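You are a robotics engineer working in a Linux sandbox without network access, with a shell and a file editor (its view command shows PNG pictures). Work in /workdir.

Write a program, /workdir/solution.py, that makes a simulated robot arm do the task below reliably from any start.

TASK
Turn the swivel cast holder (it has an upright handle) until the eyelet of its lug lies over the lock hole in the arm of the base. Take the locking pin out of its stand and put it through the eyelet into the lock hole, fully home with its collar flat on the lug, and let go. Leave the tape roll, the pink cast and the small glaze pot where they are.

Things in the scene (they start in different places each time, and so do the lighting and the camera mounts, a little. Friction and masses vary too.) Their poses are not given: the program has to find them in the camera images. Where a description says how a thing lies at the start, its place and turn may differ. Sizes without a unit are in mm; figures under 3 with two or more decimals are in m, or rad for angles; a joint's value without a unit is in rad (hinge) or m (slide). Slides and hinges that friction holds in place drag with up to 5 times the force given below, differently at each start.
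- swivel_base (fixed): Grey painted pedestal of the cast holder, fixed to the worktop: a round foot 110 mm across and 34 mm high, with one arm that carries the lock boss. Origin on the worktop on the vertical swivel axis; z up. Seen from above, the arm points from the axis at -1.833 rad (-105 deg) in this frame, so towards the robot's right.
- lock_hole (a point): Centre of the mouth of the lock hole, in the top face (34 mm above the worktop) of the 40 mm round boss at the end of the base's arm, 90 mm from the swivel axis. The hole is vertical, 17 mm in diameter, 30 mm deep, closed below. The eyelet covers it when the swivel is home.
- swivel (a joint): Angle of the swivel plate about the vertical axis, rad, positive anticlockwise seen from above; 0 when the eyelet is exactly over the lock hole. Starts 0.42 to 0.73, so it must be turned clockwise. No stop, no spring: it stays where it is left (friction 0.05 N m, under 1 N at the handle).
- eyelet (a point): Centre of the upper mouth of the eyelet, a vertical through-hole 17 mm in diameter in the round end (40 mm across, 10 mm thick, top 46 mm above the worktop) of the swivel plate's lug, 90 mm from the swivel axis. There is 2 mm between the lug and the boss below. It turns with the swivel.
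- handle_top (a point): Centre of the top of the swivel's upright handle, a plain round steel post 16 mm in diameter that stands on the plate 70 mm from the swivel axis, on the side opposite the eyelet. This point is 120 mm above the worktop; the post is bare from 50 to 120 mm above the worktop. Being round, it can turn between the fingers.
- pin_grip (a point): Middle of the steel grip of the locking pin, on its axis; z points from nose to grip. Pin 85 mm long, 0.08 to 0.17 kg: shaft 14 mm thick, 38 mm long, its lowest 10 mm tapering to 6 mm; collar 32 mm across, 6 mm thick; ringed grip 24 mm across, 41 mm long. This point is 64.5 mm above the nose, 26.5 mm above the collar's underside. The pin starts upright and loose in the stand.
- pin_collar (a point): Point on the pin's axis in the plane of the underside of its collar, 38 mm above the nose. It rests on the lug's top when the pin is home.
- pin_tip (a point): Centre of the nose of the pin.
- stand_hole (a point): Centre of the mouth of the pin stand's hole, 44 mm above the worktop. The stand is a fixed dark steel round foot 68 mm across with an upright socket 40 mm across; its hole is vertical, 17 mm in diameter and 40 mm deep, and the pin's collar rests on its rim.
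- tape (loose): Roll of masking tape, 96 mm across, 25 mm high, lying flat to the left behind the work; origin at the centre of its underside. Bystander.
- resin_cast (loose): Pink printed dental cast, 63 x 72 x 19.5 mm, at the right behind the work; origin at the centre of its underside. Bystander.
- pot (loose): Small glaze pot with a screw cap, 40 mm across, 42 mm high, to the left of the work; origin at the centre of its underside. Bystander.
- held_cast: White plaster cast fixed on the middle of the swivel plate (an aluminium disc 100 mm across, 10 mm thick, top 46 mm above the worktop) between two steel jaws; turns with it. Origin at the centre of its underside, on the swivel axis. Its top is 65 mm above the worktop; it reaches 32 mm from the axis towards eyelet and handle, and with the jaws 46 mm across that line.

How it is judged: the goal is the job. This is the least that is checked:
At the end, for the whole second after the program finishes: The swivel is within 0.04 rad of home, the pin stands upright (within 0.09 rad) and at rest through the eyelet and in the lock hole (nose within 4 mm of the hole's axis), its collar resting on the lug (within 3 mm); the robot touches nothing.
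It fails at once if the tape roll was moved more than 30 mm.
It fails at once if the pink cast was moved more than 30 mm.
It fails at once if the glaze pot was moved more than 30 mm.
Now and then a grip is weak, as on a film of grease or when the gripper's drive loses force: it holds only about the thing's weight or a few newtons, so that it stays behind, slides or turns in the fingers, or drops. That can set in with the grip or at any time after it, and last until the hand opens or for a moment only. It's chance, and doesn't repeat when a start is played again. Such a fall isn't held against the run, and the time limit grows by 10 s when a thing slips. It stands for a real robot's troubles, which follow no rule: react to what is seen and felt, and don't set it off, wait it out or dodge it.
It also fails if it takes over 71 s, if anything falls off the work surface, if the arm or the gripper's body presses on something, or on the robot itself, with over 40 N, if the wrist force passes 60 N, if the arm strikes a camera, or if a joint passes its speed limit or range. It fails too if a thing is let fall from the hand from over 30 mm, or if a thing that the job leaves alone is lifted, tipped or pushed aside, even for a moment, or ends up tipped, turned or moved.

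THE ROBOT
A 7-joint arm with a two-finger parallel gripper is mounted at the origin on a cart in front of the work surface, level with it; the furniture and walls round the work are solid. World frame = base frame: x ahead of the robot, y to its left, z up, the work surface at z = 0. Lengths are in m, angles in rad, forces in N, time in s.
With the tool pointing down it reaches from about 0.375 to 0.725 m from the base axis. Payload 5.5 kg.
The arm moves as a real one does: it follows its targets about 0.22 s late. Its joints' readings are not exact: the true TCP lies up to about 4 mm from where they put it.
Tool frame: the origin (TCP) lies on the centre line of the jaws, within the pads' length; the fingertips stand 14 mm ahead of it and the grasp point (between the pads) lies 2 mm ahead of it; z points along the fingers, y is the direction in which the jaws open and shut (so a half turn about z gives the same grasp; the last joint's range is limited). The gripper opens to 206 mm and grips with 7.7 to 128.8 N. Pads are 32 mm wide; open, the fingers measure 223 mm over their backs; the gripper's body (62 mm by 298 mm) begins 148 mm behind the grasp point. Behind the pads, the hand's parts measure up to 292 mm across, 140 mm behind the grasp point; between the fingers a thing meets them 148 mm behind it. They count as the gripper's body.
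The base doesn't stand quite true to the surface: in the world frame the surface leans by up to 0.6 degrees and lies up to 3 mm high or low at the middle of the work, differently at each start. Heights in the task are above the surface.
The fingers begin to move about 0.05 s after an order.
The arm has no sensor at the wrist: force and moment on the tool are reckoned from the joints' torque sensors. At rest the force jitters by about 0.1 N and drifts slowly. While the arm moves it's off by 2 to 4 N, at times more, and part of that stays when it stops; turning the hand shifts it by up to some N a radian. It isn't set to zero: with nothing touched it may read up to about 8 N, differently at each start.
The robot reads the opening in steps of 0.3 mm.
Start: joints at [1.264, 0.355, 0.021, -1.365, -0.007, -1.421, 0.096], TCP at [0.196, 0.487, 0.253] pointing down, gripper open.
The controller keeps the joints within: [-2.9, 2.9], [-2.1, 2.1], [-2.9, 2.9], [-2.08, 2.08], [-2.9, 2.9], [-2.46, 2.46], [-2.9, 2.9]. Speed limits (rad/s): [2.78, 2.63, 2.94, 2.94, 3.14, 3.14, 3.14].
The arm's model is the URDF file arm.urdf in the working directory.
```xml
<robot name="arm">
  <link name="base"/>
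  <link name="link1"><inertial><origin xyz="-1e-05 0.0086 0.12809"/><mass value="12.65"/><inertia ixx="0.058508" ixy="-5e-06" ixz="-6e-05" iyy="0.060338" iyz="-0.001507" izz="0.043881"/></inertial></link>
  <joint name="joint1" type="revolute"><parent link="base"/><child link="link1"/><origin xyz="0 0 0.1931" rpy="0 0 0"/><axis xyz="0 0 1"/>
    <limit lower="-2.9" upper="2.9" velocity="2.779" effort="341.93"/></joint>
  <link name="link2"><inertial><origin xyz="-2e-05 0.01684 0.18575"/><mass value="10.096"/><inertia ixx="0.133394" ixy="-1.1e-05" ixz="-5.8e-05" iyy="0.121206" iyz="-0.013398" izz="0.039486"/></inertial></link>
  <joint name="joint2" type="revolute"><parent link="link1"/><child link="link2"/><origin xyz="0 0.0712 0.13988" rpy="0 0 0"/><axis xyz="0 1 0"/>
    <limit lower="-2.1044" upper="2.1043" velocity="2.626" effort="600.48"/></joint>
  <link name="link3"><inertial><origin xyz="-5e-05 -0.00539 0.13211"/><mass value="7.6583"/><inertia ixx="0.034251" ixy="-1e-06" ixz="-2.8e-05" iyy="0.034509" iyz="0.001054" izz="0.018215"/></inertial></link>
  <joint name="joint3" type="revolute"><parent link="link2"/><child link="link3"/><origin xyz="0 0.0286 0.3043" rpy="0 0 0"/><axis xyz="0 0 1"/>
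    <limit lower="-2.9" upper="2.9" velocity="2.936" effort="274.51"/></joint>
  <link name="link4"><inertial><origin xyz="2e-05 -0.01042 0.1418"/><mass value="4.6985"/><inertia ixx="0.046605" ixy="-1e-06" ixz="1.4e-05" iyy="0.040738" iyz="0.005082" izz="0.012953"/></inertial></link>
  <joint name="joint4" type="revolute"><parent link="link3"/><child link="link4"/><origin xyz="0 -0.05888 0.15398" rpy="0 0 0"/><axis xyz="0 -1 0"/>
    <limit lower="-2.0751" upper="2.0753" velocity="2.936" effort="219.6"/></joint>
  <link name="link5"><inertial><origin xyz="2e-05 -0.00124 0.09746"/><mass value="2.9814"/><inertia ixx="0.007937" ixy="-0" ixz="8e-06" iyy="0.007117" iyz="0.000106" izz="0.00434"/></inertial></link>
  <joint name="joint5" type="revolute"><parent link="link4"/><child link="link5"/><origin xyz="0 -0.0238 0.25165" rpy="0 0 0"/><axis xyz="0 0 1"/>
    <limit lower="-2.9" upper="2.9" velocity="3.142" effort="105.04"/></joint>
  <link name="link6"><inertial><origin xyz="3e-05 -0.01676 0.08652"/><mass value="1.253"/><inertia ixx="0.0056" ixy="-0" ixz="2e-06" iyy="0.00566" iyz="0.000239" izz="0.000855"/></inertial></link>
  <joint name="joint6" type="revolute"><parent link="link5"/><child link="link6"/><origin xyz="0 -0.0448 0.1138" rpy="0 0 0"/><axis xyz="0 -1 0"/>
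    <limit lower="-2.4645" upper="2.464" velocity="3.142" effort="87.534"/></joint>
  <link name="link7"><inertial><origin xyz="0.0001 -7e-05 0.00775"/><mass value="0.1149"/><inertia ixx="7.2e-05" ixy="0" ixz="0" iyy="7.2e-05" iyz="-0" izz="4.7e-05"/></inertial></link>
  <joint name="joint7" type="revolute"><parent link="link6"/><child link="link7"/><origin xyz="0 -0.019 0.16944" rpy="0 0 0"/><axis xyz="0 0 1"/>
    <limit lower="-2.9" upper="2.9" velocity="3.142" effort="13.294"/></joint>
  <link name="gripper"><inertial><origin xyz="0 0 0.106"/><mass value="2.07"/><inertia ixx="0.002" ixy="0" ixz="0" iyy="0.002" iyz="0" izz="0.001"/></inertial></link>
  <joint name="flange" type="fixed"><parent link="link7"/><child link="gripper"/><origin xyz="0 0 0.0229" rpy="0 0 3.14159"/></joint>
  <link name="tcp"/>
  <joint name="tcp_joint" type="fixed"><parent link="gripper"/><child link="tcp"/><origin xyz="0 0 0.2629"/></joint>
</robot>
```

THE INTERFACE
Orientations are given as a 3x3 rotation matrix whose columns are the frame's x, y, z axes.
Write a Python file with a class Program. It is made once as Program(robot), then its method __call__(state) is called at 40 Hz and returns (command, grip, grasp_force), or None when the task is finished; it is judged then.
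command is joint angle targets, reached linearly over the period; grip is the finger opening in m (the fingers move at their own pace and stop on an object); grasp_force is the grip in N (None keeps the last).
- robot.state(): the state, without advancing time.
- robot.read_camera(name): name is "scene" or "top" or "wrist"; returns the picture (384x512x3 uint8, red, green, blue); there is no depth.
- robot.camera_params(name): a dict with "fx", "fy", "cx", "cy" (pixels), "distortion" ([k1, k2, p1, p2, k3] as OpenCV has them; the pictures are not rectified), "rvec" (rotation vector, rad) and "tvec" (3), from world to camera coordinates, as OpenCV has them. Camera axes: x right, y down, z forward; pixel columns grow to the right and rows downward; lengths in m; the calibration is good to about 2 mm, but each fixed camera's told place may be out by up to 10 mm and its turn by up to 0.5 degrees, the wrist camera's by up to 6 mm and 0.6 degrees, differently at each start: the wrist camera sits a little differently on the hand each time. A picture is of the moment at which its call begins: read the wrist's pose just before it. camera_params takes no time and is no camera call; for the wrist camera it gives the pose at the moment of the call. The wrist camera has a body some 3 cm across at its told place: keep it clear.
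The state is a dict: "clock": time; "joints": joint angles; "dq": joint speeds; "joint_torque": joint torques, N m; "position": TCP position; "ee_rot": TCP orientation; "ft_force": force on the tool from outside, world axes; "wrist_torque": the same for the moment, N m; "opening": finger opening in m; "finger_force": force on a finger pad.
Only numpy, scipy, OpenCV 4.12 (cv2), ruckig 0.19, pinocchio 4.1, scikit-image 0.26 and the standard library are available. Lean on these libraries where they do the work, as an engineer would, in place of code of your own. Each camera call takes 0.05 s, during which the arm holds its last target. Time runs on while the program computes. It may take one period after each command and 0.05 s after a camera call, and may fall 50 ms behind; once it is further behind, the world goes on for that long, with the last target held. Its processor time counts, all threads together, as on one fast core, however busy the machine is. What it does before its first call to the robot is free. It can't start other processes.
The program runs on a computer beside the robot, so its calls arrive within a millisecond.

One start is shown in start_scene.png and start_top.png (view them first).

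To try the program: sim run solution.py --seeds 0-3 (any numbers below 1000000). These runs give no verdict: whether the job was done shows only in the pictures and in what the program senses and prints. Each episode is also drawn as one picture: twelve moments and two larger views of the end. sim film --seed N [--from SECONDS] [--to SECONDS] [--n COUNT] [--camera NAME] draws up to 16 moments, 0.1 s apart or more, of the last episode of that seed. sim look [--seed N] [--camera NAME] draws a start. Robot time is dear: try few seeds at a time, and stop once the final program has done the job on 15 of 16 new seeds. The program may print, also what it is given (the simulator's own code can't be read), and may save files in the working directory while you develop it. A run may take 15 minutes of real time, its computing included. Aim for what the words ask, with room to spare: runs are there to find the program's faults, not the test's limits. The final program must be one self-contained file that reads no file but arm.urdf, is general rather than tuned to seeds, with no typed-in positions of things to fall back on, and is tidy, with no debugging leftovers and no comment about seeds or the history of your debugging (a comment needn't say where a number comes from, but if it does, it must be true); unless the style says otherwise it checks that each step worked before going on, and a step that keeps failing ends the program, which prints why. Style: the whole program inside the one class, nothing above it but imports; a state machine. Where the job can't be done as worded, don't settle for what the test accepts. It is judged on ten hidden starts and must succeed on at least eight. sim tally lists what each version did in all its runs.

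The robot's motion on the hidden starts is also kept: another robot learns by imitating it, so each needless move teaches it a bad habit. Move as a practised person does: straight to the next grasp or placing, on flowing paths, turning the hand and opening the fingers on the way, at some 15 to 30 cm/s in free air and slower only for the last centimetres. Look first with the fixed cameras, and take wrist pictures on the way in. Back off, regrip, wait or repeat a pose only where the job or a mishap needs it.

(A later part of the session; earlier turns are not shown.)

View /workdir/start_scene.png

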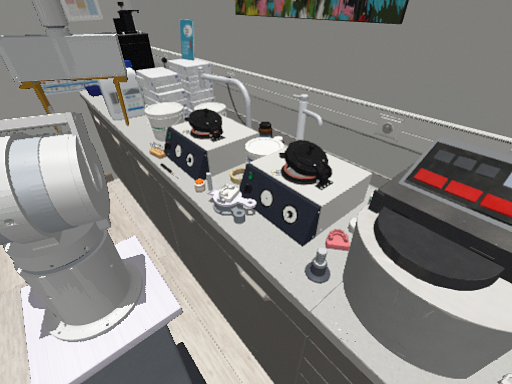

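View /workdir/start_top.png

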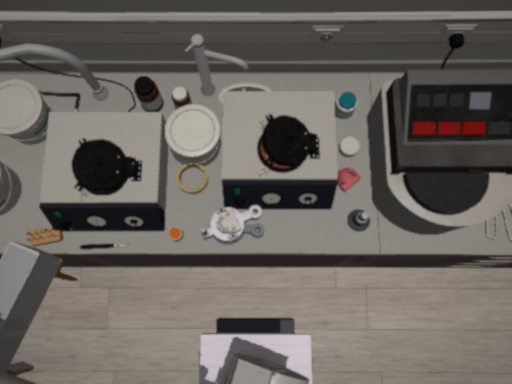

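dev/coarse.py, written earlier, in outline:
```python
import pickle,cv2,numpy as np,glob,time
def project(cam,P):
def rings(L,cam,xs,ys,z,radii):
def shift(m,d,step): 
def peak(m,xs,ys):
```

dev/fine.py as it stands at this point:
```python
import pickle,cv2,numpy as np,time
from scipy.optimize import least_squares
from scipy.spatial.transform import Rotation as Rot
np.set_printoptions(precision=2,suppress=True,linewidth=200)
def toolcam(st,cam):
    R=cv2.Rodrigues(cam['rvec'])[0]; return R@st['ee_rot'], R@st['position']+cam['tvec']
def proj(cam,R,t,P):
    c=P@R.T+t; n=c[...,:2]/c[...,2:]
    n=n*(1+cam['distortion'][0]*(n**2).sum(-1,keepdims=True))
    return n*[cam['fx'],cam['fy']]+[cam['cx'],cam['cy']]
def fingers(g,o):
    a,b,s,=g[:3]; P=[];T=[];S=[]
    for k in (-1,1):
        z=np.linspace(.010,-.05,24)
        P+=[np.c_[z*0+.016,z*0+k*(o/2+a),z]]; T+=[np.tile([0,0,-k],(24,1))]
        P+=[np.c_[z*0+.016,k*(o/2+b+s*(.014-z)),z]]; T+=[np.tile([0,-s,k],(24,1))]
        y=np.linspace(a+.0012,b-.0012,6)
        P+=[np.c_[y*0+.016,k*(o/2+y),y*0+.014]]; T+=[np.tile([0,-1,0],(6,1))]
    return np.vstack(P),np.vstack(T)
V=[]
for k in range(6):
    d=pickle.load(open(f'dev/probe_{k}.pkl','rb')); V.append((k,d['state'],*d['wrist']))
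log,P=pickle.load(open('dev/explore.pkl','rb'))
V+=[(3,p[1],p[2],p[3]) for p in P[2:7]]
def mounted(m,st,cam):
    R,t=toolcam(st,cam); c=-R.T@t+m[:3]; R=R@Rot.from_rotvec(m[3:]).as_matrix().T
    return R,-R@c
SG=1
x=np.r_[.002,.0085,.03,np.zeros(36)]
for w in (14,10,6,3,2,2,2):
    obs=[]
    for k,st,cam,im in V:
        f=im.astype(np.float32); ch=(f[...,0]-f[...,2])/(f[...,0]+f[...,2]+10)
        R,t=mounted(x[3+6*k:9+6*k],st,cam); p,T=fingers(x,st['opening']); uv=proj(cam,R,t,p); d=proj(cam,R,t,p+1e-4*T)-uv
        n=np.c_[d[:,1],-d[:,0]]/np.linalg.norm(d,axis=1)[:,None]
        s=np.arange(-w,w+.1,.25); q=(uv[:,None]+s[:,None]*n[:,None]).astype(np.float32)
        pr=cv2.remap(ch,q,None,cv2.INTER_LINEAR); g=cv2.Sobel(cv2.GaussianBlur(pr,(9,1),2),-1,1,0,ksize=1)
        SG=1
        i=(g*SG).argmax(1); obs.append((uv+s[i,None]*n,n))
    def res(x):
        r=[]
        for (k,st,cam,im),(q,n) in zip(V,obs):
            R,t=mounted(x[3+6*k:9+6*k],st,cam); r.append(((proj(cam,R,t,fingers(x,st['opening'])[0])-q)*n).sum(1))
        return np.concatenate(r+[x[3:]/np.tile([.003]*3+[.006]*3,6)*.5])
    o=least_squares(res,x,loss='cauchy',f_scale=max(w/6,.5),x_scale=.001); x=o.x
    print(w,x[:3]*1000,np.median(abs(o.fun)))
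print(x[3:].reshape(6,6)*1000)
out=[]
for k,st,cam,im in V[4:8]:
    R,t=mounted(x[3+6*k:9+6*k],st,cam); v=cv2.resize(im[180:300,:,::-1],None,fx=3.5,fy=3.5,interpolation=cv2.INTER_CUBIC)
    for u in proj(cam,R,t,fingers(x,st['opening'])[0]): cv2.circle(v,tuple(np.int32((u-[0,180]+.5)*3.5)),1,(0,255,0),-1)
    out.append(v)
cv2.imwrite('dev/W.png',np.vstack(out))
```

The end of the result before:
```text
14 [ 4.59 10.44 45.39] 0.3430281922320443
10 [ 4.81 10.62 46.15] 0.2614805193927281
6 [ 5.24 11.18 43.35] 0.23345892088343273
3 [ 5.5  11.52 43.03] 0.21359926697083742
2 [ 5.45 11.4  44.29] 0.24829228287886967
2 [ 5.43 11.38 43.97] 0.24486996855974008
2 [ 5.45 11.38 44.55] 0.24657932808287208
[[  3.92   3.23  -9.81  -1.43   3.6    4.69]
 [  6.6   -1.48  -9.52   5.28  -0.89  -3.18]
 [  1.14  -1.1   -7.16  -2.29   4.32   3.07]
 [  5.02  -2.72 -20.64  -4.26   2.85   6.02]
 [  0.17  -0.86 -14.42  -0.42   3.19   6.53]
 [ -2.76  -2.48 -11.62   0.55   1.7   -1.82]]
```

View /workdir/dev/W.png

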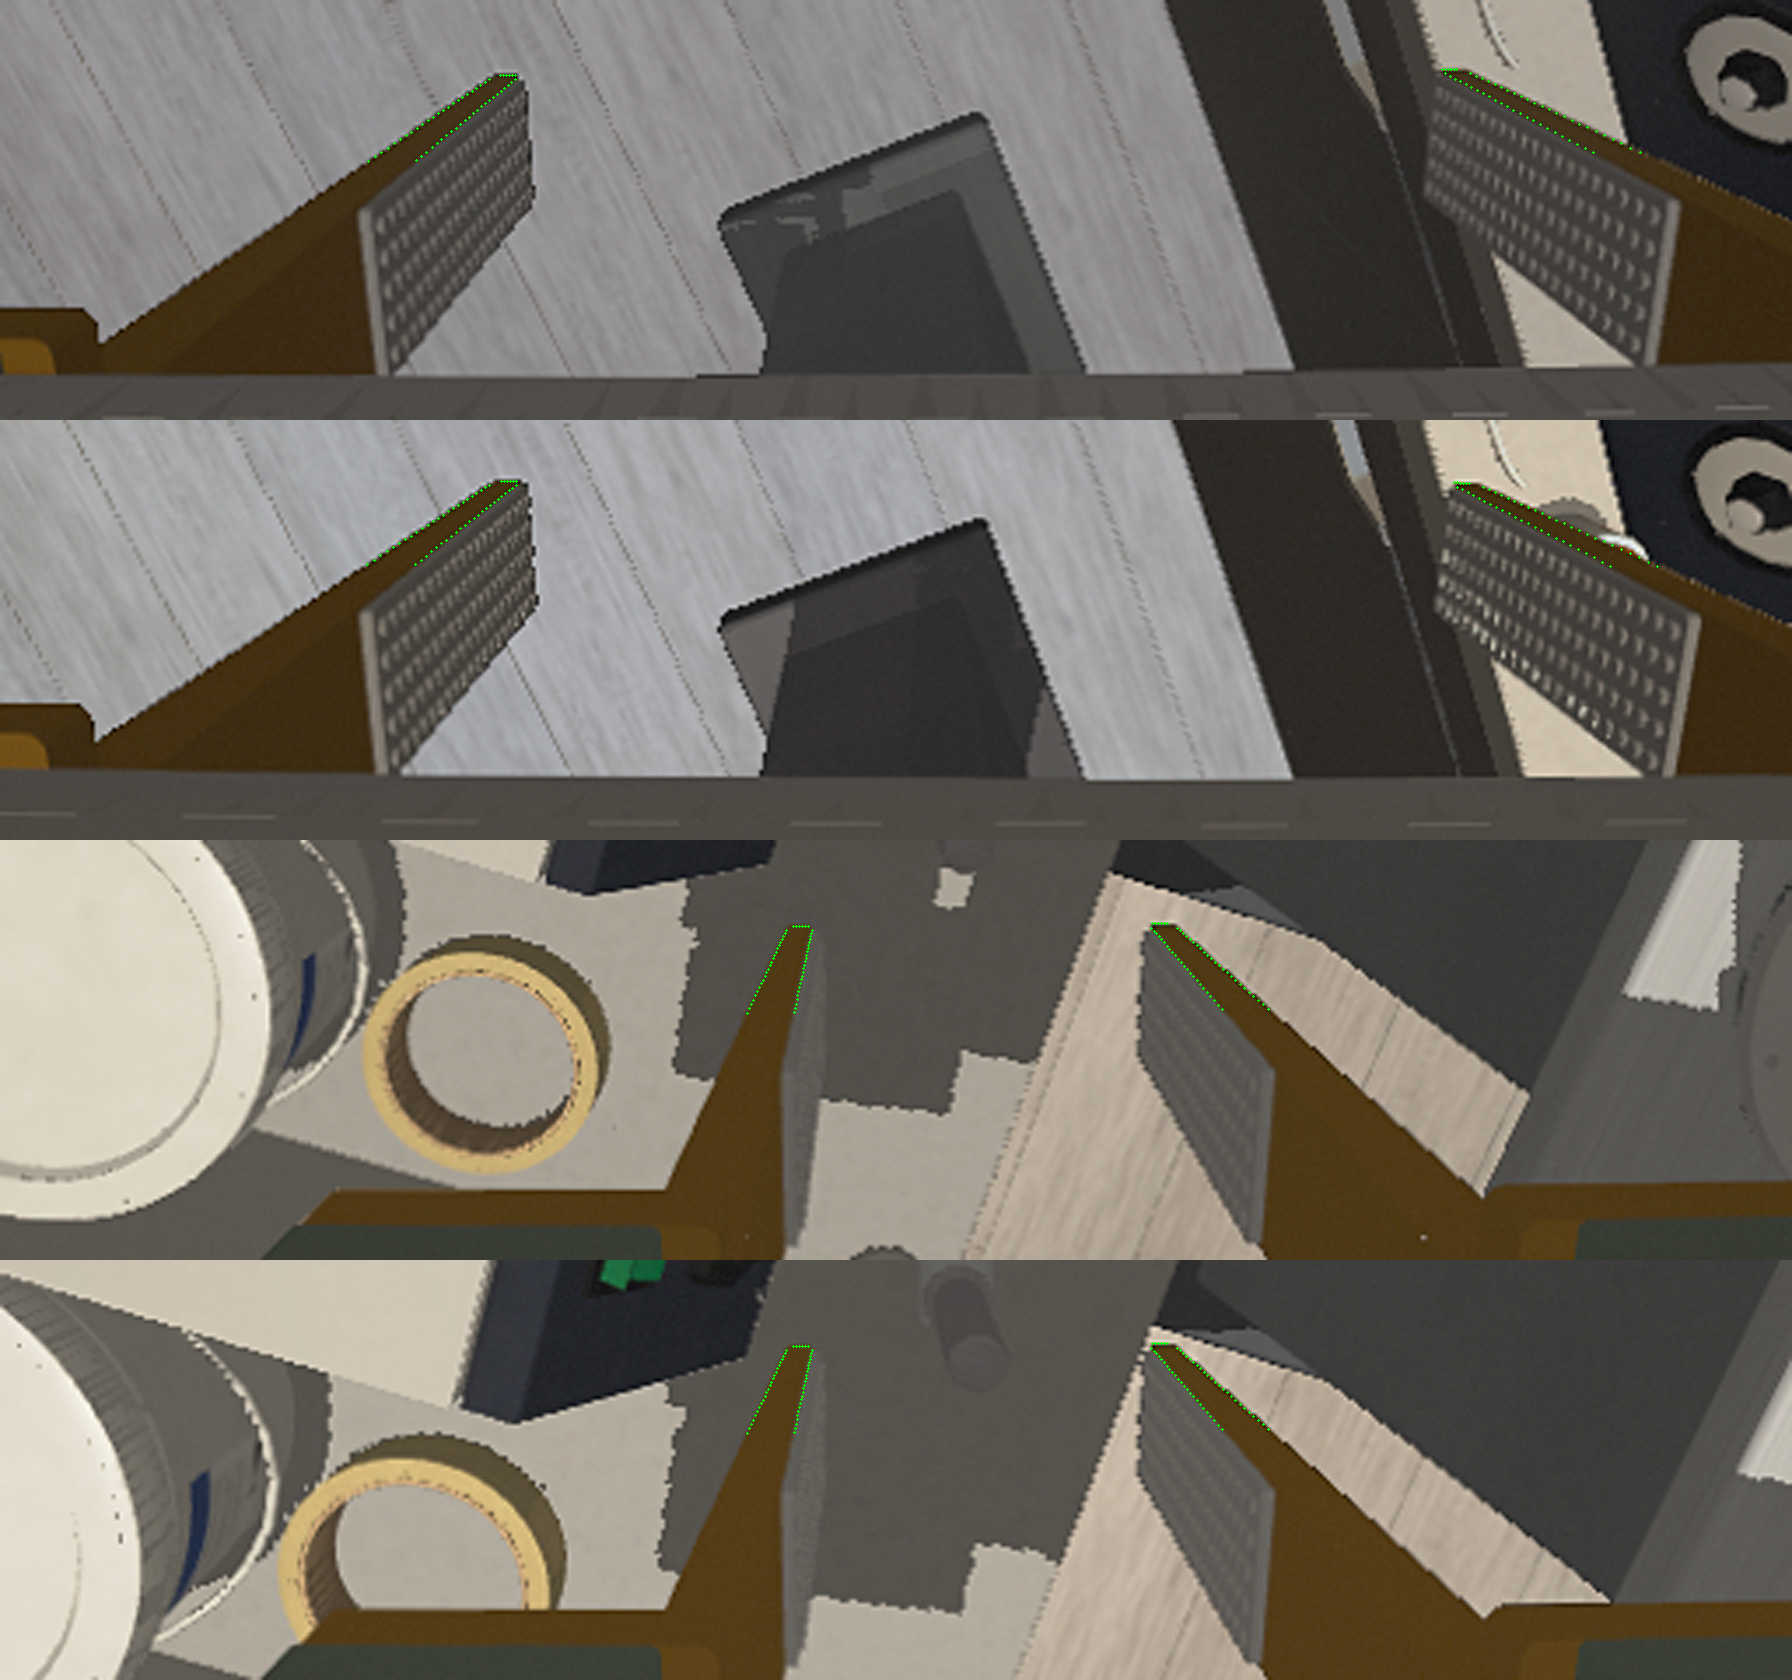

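```bash
cd /workdir; cat >> dev/fine.py <<'E'
for k,st,cam,im in V:
    f=im.astype(np.float32); ch=(f[...,0]-f[...,2])/(f[...,0]+f[...,2]+10); m=(ch>.42).astype(np.uint8); m[:185]=0
    n,lab,stt,_=cv2.connectedComponentsWithStats(m)
    o=[]
    for i in np.argsort(-stt[1:,4])[:2]+1:
        r=stt[i,1]; cs=np.nonzero(lab[r+1]==i)[0]; o.append((r,cs.min(),cs.max()))
    o=sorted(o,key=lambda a:a[1]); R,t=toolcam(st,cam)
    e=proj(cam,R,t,np.array([[.016,-st['opening']/2-.0055,.014],[.016,st['opening']/2+.0055,.014]]))
    print(k,round(st['opening'],4),np.array(o).ravel(),(o[1][1]+o[1][2]-o[0][1]-o[0][2])/2,'nominal',e.ravel(),e[1,0]-e[0,0])
E
python dev/fine.py | tail -11
```

```text
0 0.2057 [207 133 140 240 477 481] 342.5 nominal [141.07 203.52 416.89 203.5 ] 275.8234737743905
1 0.2057 [208 141 147 209 416 423] 275.5 nominal [141.08 203.52 416.91 203.51] 275.8316057639097
2 0.2057 [205 136 142 204 416 423] 280.5 nominal [141.07 203.52 416.89 203.51] 275.8219418084847
3 0.2057 [209 139 145 208 419 425] 280.0 nominal [141.07 203.52 416.89 203.51] 275.8214554987661
4 0.2057 [206 133 135 227 473 477] 341.0 nominal [141.07 203.52 416.89 203.5 ] 275.82619052752847
5 0.2057 [198 139 145 198 417 423] 278.0 nominal [141.08 203.53 416.9  203.51] 275.8264855954734
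3 0.07 [205 225 230 205 331 337] 106.5 nominal [227.54 203.57 331.04 203.56] 103.49995916384125
3 0.07 [205 225 230 205 331 337] 106.5 nominal [227.55 203.57 331.05 203.56] 103.49983223373928
3 0.0161 [205 260 265 205 296 301] 36.0 nominal [261.97 203.58 296.7  203.58] 34.72251277160632
3 0.0601 [205 231 236 204 323 329] 92.5 nominal [233.85 203.57 324.75 203.57] 90.90114940142388
3 0.0601 [205 231 236 204 323 329] 92.5 nominal [233.85 203.57 324.76 203.57] 90.90156251764972
```

```bash
cd /workdir; python - <<'E'
s=open('dev/fine.py').read()
s=s.replace("o=least_squares(res,x,loss='cauchy',f_scale=max(w/6,.5),x_scale=.001); x=o.x","""W=np.ones(len(res(x)))
    for _ in range(4):
        r=res(x); W=1/np.sqrt(1+(r/max(w/3,.6))**2); W[-36:]=3
        o=least_squares(lambda x:res(x)*W,x,x_scale=.001); x=o.x""").replace("(14,10,6,3,2,2,2)","(9,7,5,3,2,2,2)").replace("[.002,.0085,.03,","[.0028,.0085,.04,").replace("V[4:8]","[V[i] for i in (3,4,6,8)]")
open('dev/fine.py','w').write(s)
E
python dev/fine.py | head -13
```

```text
9 [ 4.26  9.99 48.92] 0.40378852726994946
7 [ 4.28  9.95 49.65] 0.41945689171270173
5 [ 4.22  9.9  49.92] 0.3463776311132214
3 [ 3.69  9.34 48.48] 0.27267404843498044
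2 [ 3.09  8.65 46.93] 0.243524753444248
2 [ 2.9   8.43 45.89] 0.22540574314308418
2 [ 2.86  8.38 45.73] 0.23151191832636525
[[ 2.4   2.64 -2.02 -3.18  1.79  2.25]
 [ 4.28 -1.49 -2.84  2.45  1.19 -2.87]
 [ 0.05 -0.36 -0.19 -1.05  1.48  2.8 ]
 [ 0.37 -1.24 -0.79 -4.04  0.9   3.97]
 [-0.73 -1.15 -4.24 -0.11 -1.46  2.93]
 [-3.38 -1.62 -2.95  1.26 -2.93 -1.37]]
```

```bash
cd /workdir; cat > dev/lid.py <<'E'
import pickle,cv2,numpy as np
from coarse import project
log,P=pickle.load(open('dev/explore.pkl','rb'))
d=pickle.load(open('dev/probe_3.pkl','rb'))
views=[d['top'],d['scene']]+[(p[2],p[3]) for p in P[2:7]]
xs=np.arange(.55,.76,.003);ys=np.arange(-.18,.03,.003);zs=np.arange(.15,.30,.003)
G=np.stack(np.meshgrid(xs,ys,zs,indexing='ij'),-1); ok=np.ones(G.shape[:3],bool)
for cam,im in views:
    f=im.astype(int); m=((f.max(-1)<75)|(f[...,0]-f[...,1]>35)).astype(np.uint8); m=cv2.morphologyEx(m,cv2.MORPH_CLOSE,np.ones((7,7)))
    if cam['fx']>330 and cam['fx']<340: m[275:]=1
    uv=project(cam,G).round().astype(int); ins=(uv[...,0]>=0)&(uv[...,0]<512)&(uv[...,1]>=0)&(uv[...,1]<384)
    R=cv2.Rodrigues(cam['rvec'])[0]; ins&=(G@R.T+cam['tvec'])[...,2]>.05
    ok&=~ins|(m[uv[...,1].clip(0,383),uv[...,0].clip(0,511)]>0)
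H=(ok*zs).max(-1)
np.set_printoptions(linewidth=220)
print('      ',(ys[::4]*1000).round().astype(int))
for i in range(0,len(xs),3): print(round(xs[i],3),(H[i,::4]*1000).round().astype(int))
E
python dev/lid.py
```

```text
       [-180 -168 -156 -144 -132 -120 -108  -96  -84  -72  -60  -48  -36  -24  -12    0   12   24]
0.55 [  0 153 156 150 183 228 228   0   0   0   0   0   0   0   0   0   0   0]
0.559 [0 0 0 0 0 0 0 0 0 0 0 0 0 0 0 0 0 0]
0.568 [  0   0   0   0   0   0   0   0   0   0   0   0 297   0   0   0   0   0]
0.577 [  0   0   0   0   0   0 288 279 255 240 234   0   0   0   0   0   0   0]
0.586 [  0   0   0   0   0 294 285 279 267 243 231   0   0   0   0   0   0   0]
0.595 [  0   0   0 297 294 294 285 279 273 252 231 222   0   0   0   0   0   0]
0.604 [  0   0 291 294 291 288 282 279 273 261 237 219 216   0   0   0   0   0]
0.613 [  0   0 288 288 285 285 282 276 270 261 255 225 213 207   0   0   0   0]
0.622 [  0   0 279 282 282 282 279 276 270 261 255 240 216 204   0   0   0   0]
0.631 [  0 219 273 279 276 276 276 270 267 264 255 249 228 204 195   0   0   0]
0.64 [  0 210 264 270 270 270 273 267 264 261 252 246 237 213 189   0   0   0]
0.649 [  0 213 258 261 264 267 267 264 261 261 252 246 237 222 198   0   0   0]
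0.658 [  0 216 246 252 258 261 261 258 258 255 249 246 240 231 171   0   0   0]
0.667 [  0 198 237 246 252 255 252 255 255 252 246 243 237 228 162   0   0   0]
0.676 [  0 198 225 234 240 249 249 249 249 249 243 243 237 222 150   0   0   0]
0.685 [  0 183 207 222 237 243 243 243 246 246 240 237 234 228   0   0   0   0]
0.694 [  0 174 183 204 222 228 237 240 240 240 237 234 234 210   0   0   0   0]
0.703 [  0   0 159 183 216 225 228 231 234 234 231 231 228 180   0   0   0   0]
0.712 [  0   0   0 174 201 213 219 228 231 231 228 228 225 162   0   0   0   0]
0.721 [  0   0   0 159 186 204 213 213 219 222 222 222 222   0   0   0   0   0]
0.73 [  0   0   0   0 162 189 201 207 216 216 216 219 213   0   0   0   0   0]
0.739 [  0   0   0   0 150 174 189 195 204 204 198 198 189   0   0   0   0   0]
0.748 [  0   0   0   0   0 150 168 174 180 183 174 183 168   0   0   0   0   0]
0.757 [  0   0   0   0   0   0   0 153 159 153 153 162   0   0   0   0   0   0]
```

```bash
cd /workdir; cat > solution.py <<'E'
from types import SimpleNamespace

import cv2
import numpy as np
import pinocchio as pin
import ruckig


class Program:
    """Turns the swivel home and locks it with the pin.

    A state machine: each state is a generator that yields once per control period and returns the
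    name of the next state. A hand pose is (x, y, z, yaw, pitch), with pitch 0 pointing down.
    """

    PERIOD = 0.025
    TRIES = 4

    # Upright cylinders in a part's own frame: x of the axis, radius (negative: a hole), bottom, top.
    BASE = ((0.09, 0.020, 0.0, 0.034), (0.09, -0.0085, 0.004, 0.034))
    PLATE = ((0.0, 0.050, 0.036, 0.046), (0.09, 0.020, 0.036, 0.046), (0.09, -0.0085, 0.036, 0.046),
             (-0.07, 0.008, 0.050, 0.120))
    STAND = ((0.0, 0.034, 0.0, 0.006), (0.0, 0.020, 0.006, 0.044))
    PIN = ((0.0, 0.007, -0.028, 0.0), (0.0, 0.016, 0.0, 0.006), (0.0, 0.012, 0.006, 0.047))
    LOCK_RADIUS, HANDLE_RADIUS, LUG_TOP, STAND_TOP, SHAFT = 0.09, 0.07, 0.046, 0.044, 0.038

    HANDLE_GRASP = 0.108    # TCP above the worktop
    PIN_GRASP = 0.028       # TCP above the underside of the collar
    # These yaws keep the hand's long body clear of the machines beside and behind the work.
    HANDLE_YAW = 0.25       # from the direction of the lug
    STAND_YAW, LOCK_YAW = -1.22, -0.6

    def __init__(self, robot):
        cv2.setNumThreads(1)
        self.robot = robot
        self.model = pin.buildModelFromUrdf("arm.urdf")
        self.data = self.model.createData()
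        self.tcp = self.model.getFrameId("tcp")
        self.states = {state.__name__: state for state in (
            self.survey, self.reach_handle, self.turn_swivel, self.reach_pin, self.lift_pin,
            self.carry_pin, self.insert_pin, self.release_pin)}
        self.visits = dict.fromkeys(self.states, 0)
        self.trouble = ""
        self.running = self.survey()

        self.now = robot.state()
        self.joints = self.now["joints"].copy()
        rotation = self.now["ee_rot"]
        self.goal = np.r_[self.now["position"], np.arctan2(rotation[1, 0], rotation[0, 0]), 0.0]
        self.strokes = []
        self.opening, self.squeeze = self.now["opening"], 15.0

        self.mount = self.belief(np.zeros(6), [0.003] * 3 + [0.005] * 3)
        self.swivel = None      # axis x, y, z, direction of the base's arm, direction of the lug
        self.stand = None       # axis x, y, z, the pin's offset x, y in the hole
        self.held = None        # the pin's collar x, y, z in the tool frame, its tilt about the jaws' axis

    def __call__(self, state):
        self.now = state
        while True:
            try:
                next(self.running)
                break
            except StopIteration as finished:
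                name = finished.value
            if name is None:
                return None
            self.visits[name] += 1
            if self.visits[name] > self.TRIES:
                return self.give_up(f"{name} keeps failing: {self.trouble}")
            self.running = self.states[name]()
        self.follow_strokes()
        return self.joints, self.opening, self.squeeze

    def give_up(self, reason):
        print("Stopped:", reason)

    def retry(self, name, trouble):
        self.trouble = trouble
        print(f"{self.now['clock']:.1f} s: {trouble}; going to {name}")
        return name

    # ---------------------------------------------------------------- states

    def survey(self):
        """Find the swivel and the stand roughly with the top camera."""
        self.calibrate_mount(self.picture("wrist"))
        view = self.picture("top")
        swivel, stand = self.search_swivel(view), self.search_stand(view)
        yield
        if swivel is None or stand is None:
            return self.retry("survey", "the top camera does not show both the swivel and the stand")
        self.swivel = self.belief(swivel, [0.012, 0.012, 0.003, 0.05, 0.05])
        self.stand = self.belief(stand, [0.012, 0.012, 0.004, 0.0005, 0.0005])
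        return "reach_handle"

    def reach_handle(self):
        """Swing over the handle, measuring the swivel on the way in, and grasp it."""
        self.opening = 0.07
        self.move(self.handle_pose(0.10))
        yield from self.until(0.9)
        self.calibrate_mount(self.picture("wrist"))
        yield from self.until(0.3)
        self.move(self.handle_pose(0.045), speed=0.12)
        yield from self.until(0.45)
        if not (yield from self.keep_looking(self.see_swivel)):
            return self.give_up("the wrist camera does not show the swivel where the top camera did")
        self.move(self.handle_pose(), speed=0.12)
        yield from self.until(0.4)
        self.see_swivel(self.picture("wrist"))
        self.move(self.handle_pose(), speed=0.05)
        self.opening = 0.035
        yield from self.arrive()
        if abs((yield from self.close(15.0)) - 0.016) > 0.003:
            self.opening = 0.07
            yield from self.wait(0.2)
            self.move(self.goal + [0, 0, 0.06, 0, 0])
            yield from self.until(0.3)
            return self.retry("reach_handle", "the handle is not between the fingers")
        return "turn_swivel"

    def turn_swivel(self):
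        """Lead the handle round the axis until the eyelet is over the lock hole."""
        arm, lug = self.swivel.mean[3:]
        start = self.handle_pose(lug=lug)
        self.stroke(lambda s: self.handle_pose(lug=lug + s * (arm - lug)) - start,
                    abs(arm - lug) * self.HANDLE_RADIUS, speed=0.07)
        yield from self.arrive()
        self.swivel.mean[4] = arm
        self.loosen(self.swivel, [0, 0, 0, 0, 0.05])
        if not (yield from self.keep_looking(self.see_swivel)):
            return self.give_up("the swivel is not seen at home after the turn")
        if abs(self.swivel_angle()) > 0.015:
            return self.retry("turn_swivel", f"the swivel is {self.swivel_angle():.3f} rad from home")
        self.opening = 0.06
        yield from self.wait(0.1)
        self.move(self.goal + [0, 0, 0.055, 0, 0])
        yield from self.until(0.3)
        return "reach_pin"

    def reach_pin(self):
        """Pass over to the stand, measuring it on the way in, and grasp the pin."""
        self.opening = 0.065
        self.move(self.stand_pose(0.085))
        yield from self.wait(0.55)
        self.see_swivel(self.picture("wrist"))
        yield from self.until(0.3)
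        self.see_stand(self.picture("wrist"))
        self.move(self.stand_pose(0.045), speed=0.12)
        yield from self.until(0.45)
        if not (yield from self.keep_looking(self.see_stand)):
            return self.give_up("the wrist camera does not show the pin in its stand")
        self.move(self.stand_pose(), speed=0.12)
        yield from self.until(0.4)
        self.see_stand(self.picture("wrist"))
        self.move(self.stand_pose(), speed=0.05)
        self.opening = 0.04
        yield from self.arrive()
        if abs((yield from self.close(40.0)) - 0.024) > 0.003:
            return self.give_up("the pin is not between the fingers")
        collar = self.hand().actInv(self.stand_parts(self.stand.mean)[1][0].translation)
        self.held = self.belief([collar[0], 0, collar[2], 0], [0.001, 0.0005, 0.001, 0.02])
        self.see_held(self.picture("wrist"))
        return "lift_pin"

    def lift_pin(self):
        self.move(self.goal + [0, 0, self.SHAFT + 0.02, 0, 0], speed=0.15)
        yield from self.until(0.2)
        self.see_held(self.picture("wrist"))
        return "carry_pin"

    def carry_pin(self):
        self.move(self.lock_pose(self.SHAFT + 0.018))
        yield from self.until(0.3)
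        view = self.picture("wrist")
        self.see_held(view)
        self.see_swivel(view)
        yield from self.until(0.0)
        view = self.picture("wrist")
        self.see_held(view)
        self.see_swivel(view)
        return "insert_pin"

    def insert_pin(self):
        self.move(self.lock_pose(0.004), speed=0.05)
        yield from self.until(0.15)
        rest = self.now["ft_force"].copy()
        self.move(self.lock_pose(-0.005), speed=0.008)
        while self.strokes and self.now["ft_force"][2] - rest[2] < 7:
            yield
        self.halt()
        yield from self.wait(0.2)
        self.see_held(self.picture("wrist"))
        return "release_pin"

    def release_pin(self):
        self.opening = 0.05
        yield from self.wait(0.2)
        self.move(self.goal + [0, 0, 0.07, 0, 0])
        yield from self.arrive()
        self.picture("wrist")

    # ---------------------------------------------------------------- poses

    @staticmethod
    def heading(angle):
        return np.array([np.cos(angle), np.sin(angle), 0.0])

    @staticmethod
    def frame(position, yaw=0.0):
        return pin.SE3(pin.rpy.rpyToMatrix(0.0, 0.0, float(yaw)), np.array(position, float))

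    @staticmethod
    def attitude(yaw, pitch):
        return pin.rpy.rpyToMatrix(np.pi, float(pitch), float(yaw))

    def hand(self):
        return pin.SE3(self.now["ee_rot"], self.now["position"])

    def swivel_angle(self):
        return self.swivel.mean[4] - self.swivel.mean[3]

    def handle_pose(self, above=0.0, lug=None):
        lug = self.swivel.mean[4] if lug is None else lug
        place = self.swivel.mean[:3] - self.HANDLE_RADIUS * self.heading(lug)
        return np.r_[place + [0, 0, self.HANDLE_GRASP + above], lug + self.HANDLE_YAW, 0.0]

    def stand_pose(self, above=0.0):
        collar = self.stand_parts(self.stand.mean)[1][0].translation
        return np.r_[collar + [0, 0, self.PIN_GRASP + above], self.STAND_YAW, 0.0]

    def lock_point(self):
        """Where the collar rests when the pin is home."""
        direction = self.heading(self.swivel.mean[3:].mean())
        return self.swivel.mean[:3] + self.LOCK_RADIUS * direction + [0, 0, self.LUG_TOP]

    def lock_pose(self, above):
        """The hand pose that holds the pin upright with its collar this far above home."""
        pitch = -self.held.mean[3]
        offset = self.attitude(self.LOCK_YAW, pitch) @ self.held.mean[:3]
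        return np.r_[self.lock_point() + [0, 0, above] - offset, self.LOCK_YAW, pitch]

    # ---------------------------------------------------------------- motion

    def stroke(self, path, length, speed):
        """Add a stroke: path(0..1) is the change of pose. Strokes overlap, which rounds the corners."""
        length = max(length, 1e-5)
        limits, timing = ruckig.InputParameter(1), ruckig.Trajectory(1)
        limits.target_position = [length]
        limits.max_velocity, limits.max_acceleration, limits.max_jerk = [speed], [0.9], [6.0]
        ruckig.Ruckig(1).calculate(limits, timing)
        self.strokes.append(SimpleNamespace(path=path, length=length, timing=timing, time=0.0, end=path(1.0)))
        self.goal = self.goal + path(1.0)

    def move(self, pose, speed=0.28):
        change = pose - self.goal
        self.stroke(lambda s: s * change, max(np.linalg.norm(change[:3]), 0.19 * np.abs(change[3:]).max()), speed)

    def commanded(self):
        return self.goal - sum(s.end - s.path(s.timing.at_time(s.time)[0][0] / s.length) for s in self.strokes)

    def halt(self):
        """Drop what is left of all strokes and stay at the height the hand has reached."""
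        self.goal = self.commanded()
        self.goal[2] = self.now["position"][2]
        self.strokes = []

    def follow_strokes(self):
        for stroke in self.strokes:
            stroke.time += self.PERIOD
        self.strokes = [s for s in self.strokes if s.time < s.timing.duration]
        pose = self.commanded()
        rotation = self.attitude(*pose[3:])
        for _ in range(3):
            jacobian = pin.computeFrameJacobian(self.model, self.data, self.joints, self.tcp, pin.LOCAL_WORLD_ALIGNED)
            pin.framesForwardKinematics(self.model, self.data, self.joints)
            reached = self.data.oMf[self.tcp]
            error = np.r_[pose[:3] - reached.translation, pin.log3(rotation @ reached.rotation.T)]
            self.joints = self.joints + np.linalg.pinv(jacobian, 1e-3) @ error

    def wait(self, seconds):
        for _ in range(round(seconds / self.PERIOD)):
            yield

    def until(self, seconds_left):
        """Wait until the strokes have this long left to run."""
        while any(s.timing.duration - s.time > seconds_left for s in self.strokes):
            yield

    def arrive(self, tolerance=0.0015):
        yield from self.until(0.0)
        for _ in range(20):
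            if np.linalg.norm(self.now["position"] - self.goal[:3]) < tolerance:
                break
            yield

    def close(self, force):
        """Close the fingers and return the opening at which they stop."""
        self.opening, self.squeeze = 0.0, force
        yield from self.wait(0.1)
        for _ in range(20):
            before = self.now["opening"]
            yield from self.wait(0.05)
            if before - self.now["opening"] < 0.0005:
                break
        return self.now["opening"]

    # ---------------------------------------------------------------- cameras

    def picture(self, name):
        self.now = self.robot.state()
        params = self.robot.camera_params(name)
        image = self.robot.read_camera(name)
        told = pin.SE3(cv2.Rodrigues(params["rvec"])[0], np.array(params["tvec"])).inverse()
        view = SimpleNamespace(
            image=image, log=np.log(image.astype(np.float32) + 12), told=told, camera=told, hand=None,
            matrix=np.array([[params["fx"], 0, params["cx"]], [0, params["fy"], params["cy"]], [0, 0, 1]]),
            distortion=np.array(params["distortion"]))
        if name == "wrist":
            view.camera, view.hand, view.opening = told * self.nudge(self.mount.mean), self.hand(), self.now["opening"]
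        return view

    def keep_looking(self, see):
        for _ in range(6):
            if see(self.picture("wrist")):
                return True
            yield from self.wait(0.1)
        return False

    @staticmethod
    def nudge(change):
        return pin.SE3(pin.exp3(change[3:]), change[:3].copy())

    @staticmethod
    def apply(frame, points):
        return points @ frame.rotation.T + frame.translation

    def project(self, view, points):
        local = self.apply(view.camera.inverse(), points)
        return cv2.projectPoints(local, np.zeros(3), np.zeros(3), view.matrix, view.distortion)[0][:, 0]

    # ---------------------------------------------------------------- rough search

    GRID_CORNER, GRID_STEP, GRID_SHAPE = np.array([0.30, -0.55]), 0.0025, (200, 440)

    def ring_scores(self, view, height, rings):
        """For each (radius, sign): how well a level circle at this height fits, over the grid.

        The sign is 1 for a dark inside, -1 for a bright one and 0 for either.
        """
        step = self.GRID_STEP
        world = view.camera.inverse()
        plane = np.c_[world.rotation[:, 1] * step, world.rotation[:, 0] * step,
                      world.act(np.r_[self.GRID_CORNER, height])]
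        maps = cv2.initUndistortRectifyMap(view.matrix, view.distortion, np.linalg.inv(plane), np.eye(3),
                                           self.GRID_SHAPE[::-1], cv2.CV_32FC1)
        flat = cv2.remap(view.log, *maps, cv2.INTER_LINEAR, borderMode=cv2.BORDER_REPLICATE)
        slope = (cv2.Sobel(flat, -1, 0, 1) + 1j * cv2.Sobel(flat, -1, 1, 0)) / 8
        mean = np.full(3, 1 / 3, np.float32)
        energy = (slope.real ** 2 + slope.imag ** 2) @ mean + 0.015 ** 2
        scores = []
        for radius, sign in rings:
            span = np.arange(-int(radius / step) - 2, int(radius / step) + 3)
            offset = span[:, None] + 1j * span
            ring = np.exp(-0.5 * ((abs(offset) - radius / step) / 0.6) ** 2)
            kernel = ring / ring.sum() * np.exp(1j * np.angle(offset) * (1 if sign else 2))
            field = sign * (slope @ mean) / np.sqrt(energy) if sign else (slope ** 2 @ mean) / energy
            scores.append(sum(cv2.filter2D(part(field).copy(), -1, part(kernel), borderType=cv2.BORDER_CONSTANT)
                              for part in (np.real, np.imag)))
        return scores

    def search_swivel(self, view):
        disc, lug, eyelet = self.ring_scores(view, 0.046, [(0.05, 0), (0.02, 0), (0.0085, 1)])
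        boss, hole = self.ring_scores(view, 0.034, [(0.02, 0), (0.0085, 1)])
        angles = np.arange(-2.4, -0.5, 0.04)

        def seen_from_axis(score):
            shifts = [-self.LOCK_RADIUS / self.GRID_STEP * self.heading(a) for a in angles]
            return np.array([cv2.warpAffine(score, np.array([[1, 0, y], [0, 1, x]]), score.shape[::-1])
                             for x, y, _ in shifts])

        lugs, bosses = seen_from_axis(lug + eyelet / 2), seen_from_axis(boss + hole / 2)
        low, high = 9, 21       # the lug starts this many steps of angle ahead of the arm
        total = 2 * disc + np.array([bosses[a] + lugs[a + low:a + high].max(0) for a in range(len(angles) - high)])
        arm, *cell = np.unravel_index(total.argmax(), total.shape)
        lug = arm + low + lugs[arm + low:arm + high, cell[0], cell[1]].argmax()
        if total.max() > 1.8:
            return np.r_[self.GRID_CORNER + self.GRID_STEP * np.array(cell), 0.0, angles[arm], angles[lug]]

    def search_stand(self, view):
        foot, collar, top = (self.ring_scores(view, height, [ring])[0] for height, ring in (
            (0.005, (0.034, 1)), (0.05, (0.016, -1)), (0.091, (0.012, -1))))
        total = 2 * foot + collar / 2 + cv2.dilate(top, np.ones((3, 3)))
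        cell = np.unravel_index(total.argmax(), total.shape)
        if total.max() > 1.8:
            return np.r_[self.GRID_CORNER + self.GRID_STEP * np.array(cell), 0.0, 0.0, 0.0]

    # ---------------------------------------------------------------- fine measurement

    @staticmethod
    def belief(mean, spread):
        return SimpleNamespace(mean=np.array(mean, float), cov=np.diag(np.square(spread)))

    @staticmethod
    def loosen(belief, spread):
        belief.cov = belief.cov + np.diag(np.square(spread))

    def swivel_parts(self, p):
        return (self.frame(p[:3], p[3]), self.BASE), (self.frame(p[:3], p[4]), self.PLATE)

    def stand_parts(self, p):
        return (self.frame(p[:3]), self.STAND), (self.frame(p[:3] + [p[3], p[4], self.STAND_TOP]), self.PIN)

    def held_parts(self, p, hand):
        return ((hand * pin.SE3(self.attitude(0, -p[3]), p[:3].copy()), self.PIN),)

    def see_swivel(self, view):
        self.loosen(self.swivel, [0.0006, 0.0006, 0.0004, 0.001, 0.003])
        cover = self.held_parts(self.held.mean, view.hand) if self.held else ()
        return self.fit_parts(view, self.swivel, self.swivel_parts, cover)

    def see_stand(self, view):
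        self.loosen(self.stand, [0.0006, 0.0006, 0.0004, 0.0002, 0.0002])
        return self.fit_parts(view, self.stand, self.stand_parts)

    def see_held(self, view):
        self.loosen(self.held, [0.0005, 0.0, 0.002, 0.02])
        return self.fit_parts(view, self.held, lambda p: self.held_parts(p, view.hand))

    def calibrate_mount(self, view):
        """Correct the wrist camera's place on the hand from the outline of the ochre fingers."""
        inner, outer, taper = view.opening / 2 + 0.0029, view.opening / 2 + 0.0084, 0.046
        corners = np.array([[0.016, inner, -0.05], [0.016, inner, 0.014], [0.016, outer, 0.014],
                            [0.016, outer + taper * 0.064, -0.05]])
        points, tangents = [], []
        for outline in (corners[::-1], corners * [1, -1, 1]):
            for a, b, count in zip(outline, outline[1:], (24, 8, 24)):
                points.append(a + np.outer(np.linspace(0.2, 0.8, count) if count < 24 else np.linspace(0.05, 0.95, count), b - a))
                tangents.append(np.tile((b - a) / np.linalg.norm(b - a), (count, 1)))
        red, blue = view.image[..., 0].astype(np.float32), view.image[..., 2].astype(np.float32)
        ochre = 2 * (red - blue) / (red + blue + 10)
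        frames = lambda p: [view.camera * (view.told * self.nudge(p)).inverse() * view.hand]
        return self.fit_edges(view, ochre[..., None], self.mount, frames, [np.vstack(points)], [np.vstack(tangents)],
                              signed=True)

    @staticmethod
    def outline(cylinders, eye):
        """Points and tangents of the rims and side lines of cylinders, as seen from the eye."""
        points, tangents = [], []
        for x, radius, bottom, top in cylinders:
            size = abs(radius)
            angle = np.linspace(0, 2 * np.pi, int(24 + 1200 * size), endpoint=False)
            ring = np.c_[np.cos(angle), np.sin(angle), 0 * angle]
            for height in (top, bottom) if radius > 0 else (top,):
                points.append(size * ring + [x, 0, height])
                tangents.append(np.cross([0, 0, 1.0], ring))
            distance = np.hypot(eye[0] - x, eye[1])
            if 0 < radius < distance:
                count = int((top - bottom) * distance / np.linalg.norm(eye) / 0.002)
                for side in (-1, 1):
                    angle = np.arctan2(eye[1], eye[0] - x) + side * np.arccos(radius / distance)
                    heights = np.linspace(bottom, top, count + 2)[1:-1]
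                    points.append([x + radius * np.cos(angle), radius * np.sin(angle), 0] + np.outer(heights, [0, 0, 1]))
                    tangents.append(np.tile([0, 0, 1.0], (count, 1)))
        return np.vstack(points), np.vstack(tangents)

    def hidden(self, view, points, parts):
        """Which points lie behind one of the parts, behind the hand or outside the picture."""
        pixels = self.project(view, points)
        hidden = ((pixels < 4) | (pixels > np.array(view.image.shape[1::-1]) - 5)).any(1)

        def rays(frame):
            start = self.apply(frame.inverse(), points)
            return start, frame.actInv(view.camera.translation) - start + 1e-9

        for frame, cylinders in parts:
            start, ray = rays(frame)
            for x, radius, bottom, top in cylinders:
                if radius > 0:
                    ends = (np.array([[bottom + 1e-4], [top - 1e-4]]) - start[:, 2]) / ray[:, 2]
                    first, last = np.maximum(ends.min(0), 0), ends.max(0)
                    side = start[:, :2] - [x, 0]
                    nearest = np.clip(-(side * ray[:, :2]).sum(1) / (ray[:, :2] ** 2).sum(1), first, last)
                    miss = np.linalg.norm(side + nearest[:, None] * ray[:, :2], axis=1)
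                    hidden |= (first < last) & (miss < radius - 2e-5)
        if view.hand is not None:
            start, ray = rays(view.hand)
            inner, outer = view.opening / 2 - 0.0005, view.opening / 2 + 0.015
            for box in (((-0.018, inner, -0.15), (0.018, outer, 0.015)), ((-0.018, -outer, -0.15), (0.018, -inner, 0.015)),
                        ((-0.035, -0.15, -0.2), (0.035, 0.15, -0.135))):
                ends = (np.array(box)[:, None] - start) / ray
                hidden |= np.maximum(ends.min(0).max(1), 0) < ends.max(0).min(1)
        return hidden

    def fit_parts(self, view, belief, parts_at, cover=()):
        parts = parts_at(belief.mean)
        points, tangents = [], []
        for frame, cylinders in parts:
            outline, along = self.outline(cylinders, frame.actInv(view.camera.translation))
            shown = ~self.hidden(view, self.apply(frame, outline), parts + cover)
            points.append(outline[shown])
            tangents.append(along[shown])
        return self.fit_edges(view, view.log, belief, lambda p: [frame for frame, _ in parts_at(p)], points, tangents)

    def fit_edges(self, view, image, belief, frames_at, points, tangents, signed=False):
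        """Update a belief from the edges in an image (an iterated Kalman step); false if they don't match.

        frames_at(parameters) gives one frame for each set of outline points and tangents.
        """
        def pixels_at(p, step=0.0):
            return self.project(view, np.vstack([self.apply(frame, a + step * b)
                                                 for frame, a, b in zip(frames_at(p), points, tangents)]))

        if sum(map(len, points)) < 30:
            return False
        estimate = belief.mean.copy()
        pixels = pixels_at(estimate)
        along = pixels_at(estimate, 1e-4) - pixels
        normals = along[:, ::-1] * [1, -1] / np.linalg.norm(along, axis=1, keepdims=True)
        motion = np.stack([pixels_at(estimate + step) - pixels for step in 1e-5 * np.eye(len(estimate))], -1) / 1e-5
        jacobian = np.einsum("ni,nik->nk", normals, motion)
        slopes = [cv2.Sobel(image, -1, *order, scale=1 / 8) for order in ((1, 0), (0, 1))]

        def edges(places):
            """Strength, 0 to 1, of the edges along the outline at places (point, candidate, xy)."""
            du, dv = (cv2.remap(s, places.astype(np.float32), None, cv2.INTER_LINEAR).reshape(*places.shape[:2], -1)
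                      for s in slopes)
            across = du * normals[:, 0, None, None] + dv * normals[:, 1, None, None]
            across = np.maximum(across, 0) if signed else across
            size = np.sqrt((du ** 2 + dv ** 2).mean(-1)) + 1e-6
            contrast = np.sqrt((across ** 2).mean(-1))
            return contrast, (contrast / size) ** 4 * contrast / (contrast + 0.015)

        doubt = np.sqrt(np.einsum("ik,kl,il->i", motion.mean(0), belief.cov, motion.mean(0)).max())
        reach = np.arange(-1, 1.01, 1 / 12) * np.clip(2.5 * doubt, 3, 26)
        shifts = np.stack(np.meshgrid(reach, reach), -1).reshape(-1, 2)
        shift = shifts[edges(pixels[:, None] + shifts)[1].mean(0).argmax()]
        prior = np.linalg.inv(belief.cov)
        for window in (3.5, 2.5, 2.0, 1.5, 1.5):
            steps = np.arange(-window - 0.25, window + 0.3, 0.25)
            contrast, strength = edges((pixels + shift)[:, None] + steps[:, None] * normals[:, None])
            peaks = (contrast[:, 1:-1] >= contrast[:, :-2]) & (contrast[:, 1:-1] > contrast[:, 2:])
            merit = peaks * strength[:, 1:-1]
            best = (merit * np.exp(-0.5 * (steps[1:-1] / window) ** 2)).argmax(1)
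            quality = merit[np.arange(len(best)), best]
            gaps = steps[1:-1][best] + normals @ shift + jacobian @ (estimate - belief.mean)
            misfit = steps[1:-1][best]
            for _ in range(3):
                weights = quality / (1 + (misfit / (0.4 * window)) ** 2) / 1.5 ** 2
                information = prior + (jacobian.T * weights) @ jacobian
                change = np.linalg.solve(information, jacobian.T @ (weights * gaps))
                misfit = gaps - jacobian @ change
            estimate, shift = belief.mean + change, np.zeros(2)
            pixels = pixels_at(estimate)
        support = np.mean((quality > 0.3) & (abs(misfit) < 1.0))
        self.report(view, belief, estimate, pixels, quality, misfit, support)
        if support < 0.4:
            return False
        belief.mean, belief.cov = estimate, np.linalg.inv(information)
        return True

    def report(self, *args):
        pass
E
cat > dev/off.py <<'E'
import sys,pickle,time,cv2,numpy as np
sys.path.insert(0,'.')
from solution import Program
np.set_printoptions(precision=2,suppress=True,linewidth=200)
class Fake:
    def __init__(s,p): s.p=p
    def state(s): return s.p[1]
    def camera_params(s,n): return s.p[2]
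    def read_camera(s,n): return s.p[3]
tiles=[]
def tile(view,px,q,m,txt,S=440):
    c=(px.max(0)+px.min(0))/2; h=max((px.max(0)-px.min(0)).max()/2+12,35); k=S/2/h
    v=cv2.warpAffine((255*(view.image[...,::-1]/255.)**.7).astype(np.uint8),np.array([[k,0,S/2-k*c[0]],[0,k,S/2-k*c[1]]]),(S,S),flags=cv2.INTER_CUBIC)
    for u,a,b in zip(px,q,m): cv2.circle(v,tuple(np.int32(((u-c)*k+S/2)*16)),16,(0,200,0) if a>.3 and abs(b)<1 else (0,0,255),-1,cv2.LINE_AA,4)
    cv2.putText(v,txt,(3,14),0,.5,(255,0,255),1); return v
def sheet(tiles,f,n=4):
    tiles=tiles+[tiles[0]*0]*(-len(tiles)%n); cv2.imwrite(f,np.vstack([np.hstack(tiles[i:i+n]) for i in range(0,len(tiles),n)]))
class Dbg(Program):
    def report(s,view,b,e,px,q,m,sup):
        n=[k for k in ('mount','swivel','stand','held') if getattr(s,k) is b]; n=n[0] if n else 'other'
        print(n,e*1000,'sup %.2f n %d'%(sup,len(q))); tiles.append(tile(view,px,q,m,'%s %.2f'%(n,sup)))
if __name__=='__main__':
    log,P=pickle.load(open('dev/explore.pkl','rb'))
    f=Fake(P[0]); p=Dbg(f); t=time.process_time(); v=p.picture('top'); a,b=p.search_swivel(v),p.search_stand(v); print(a,b,time.process_time()-t)
    p.swivel=p.belief(a,[.012,.012,.003,.05,.05]); p.stand=p.belief(b,[.012,.012,.004,.0005,.0005])
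    for i,fn in [(1,'calibrate_mount'),(2,'calibrate_mount'),(5,'calibrate_mount'),(2,'see_swivel'),(3,'see_swivel'),(4,'see_swivel'),(4,'see_stand'),(5,'see_stand'),(6,'see_stand')]:
        f.p=P[i]; t=time.process_time(); getattr(p,fn)(p.picture('wrist')); print('   ms',round((time.process_time()-t)*1000))
    sheet(tiles,'dev/W.png',3)
E
export OMP_NUM_THREADS=1 OPENBLAS_NUM_THREADS=1; python dev/off.py
```

View /workdir/dev/W.png

```text
[ 0.47 -0.03  0.   -1.8  -1.2 ] [ 0.45 -0.27  0.    0.    0.  ] 3.9507117650000003
mount [-0.31  0.01 -0.94  0.88  0.33  3.07] sup 0.98 n 112
   ms 41
mount [-1.04  0.05 -0.41  1.33  1.99  1.85] sup 1.00 n 112
   ms 32
mount [-1.18  0.   -0.29  1.28  2.46  1.8 ] sup 1.00 n 112
   ms 29
swivel [  474.89   -20.12    -2.36 -1848.47 -1239.76] sup 0.74 n 359
   ms 194
swivel [  474.88   -19.82    -2.59 -1848.75 -1241.19] sup 0.71 n 363
   ms 191
swivel [  474.39   -19.21    -2.51 -1849.43 -1241.85] sup 0.66 n 258
   ms 67
stand [ 443.76 -267.84   -1.87   -0.21   -0.26] sup 0.82 n 242
   ms 62
stand [ 443.61 -267.02   -2.04   -0.28   -0.25] sup 0.86 n 257
   ms 62
stand [ 443.53 -266.37   -3.22   -0.28   -0.26] sup 0.80 n 255
   ms 66
```

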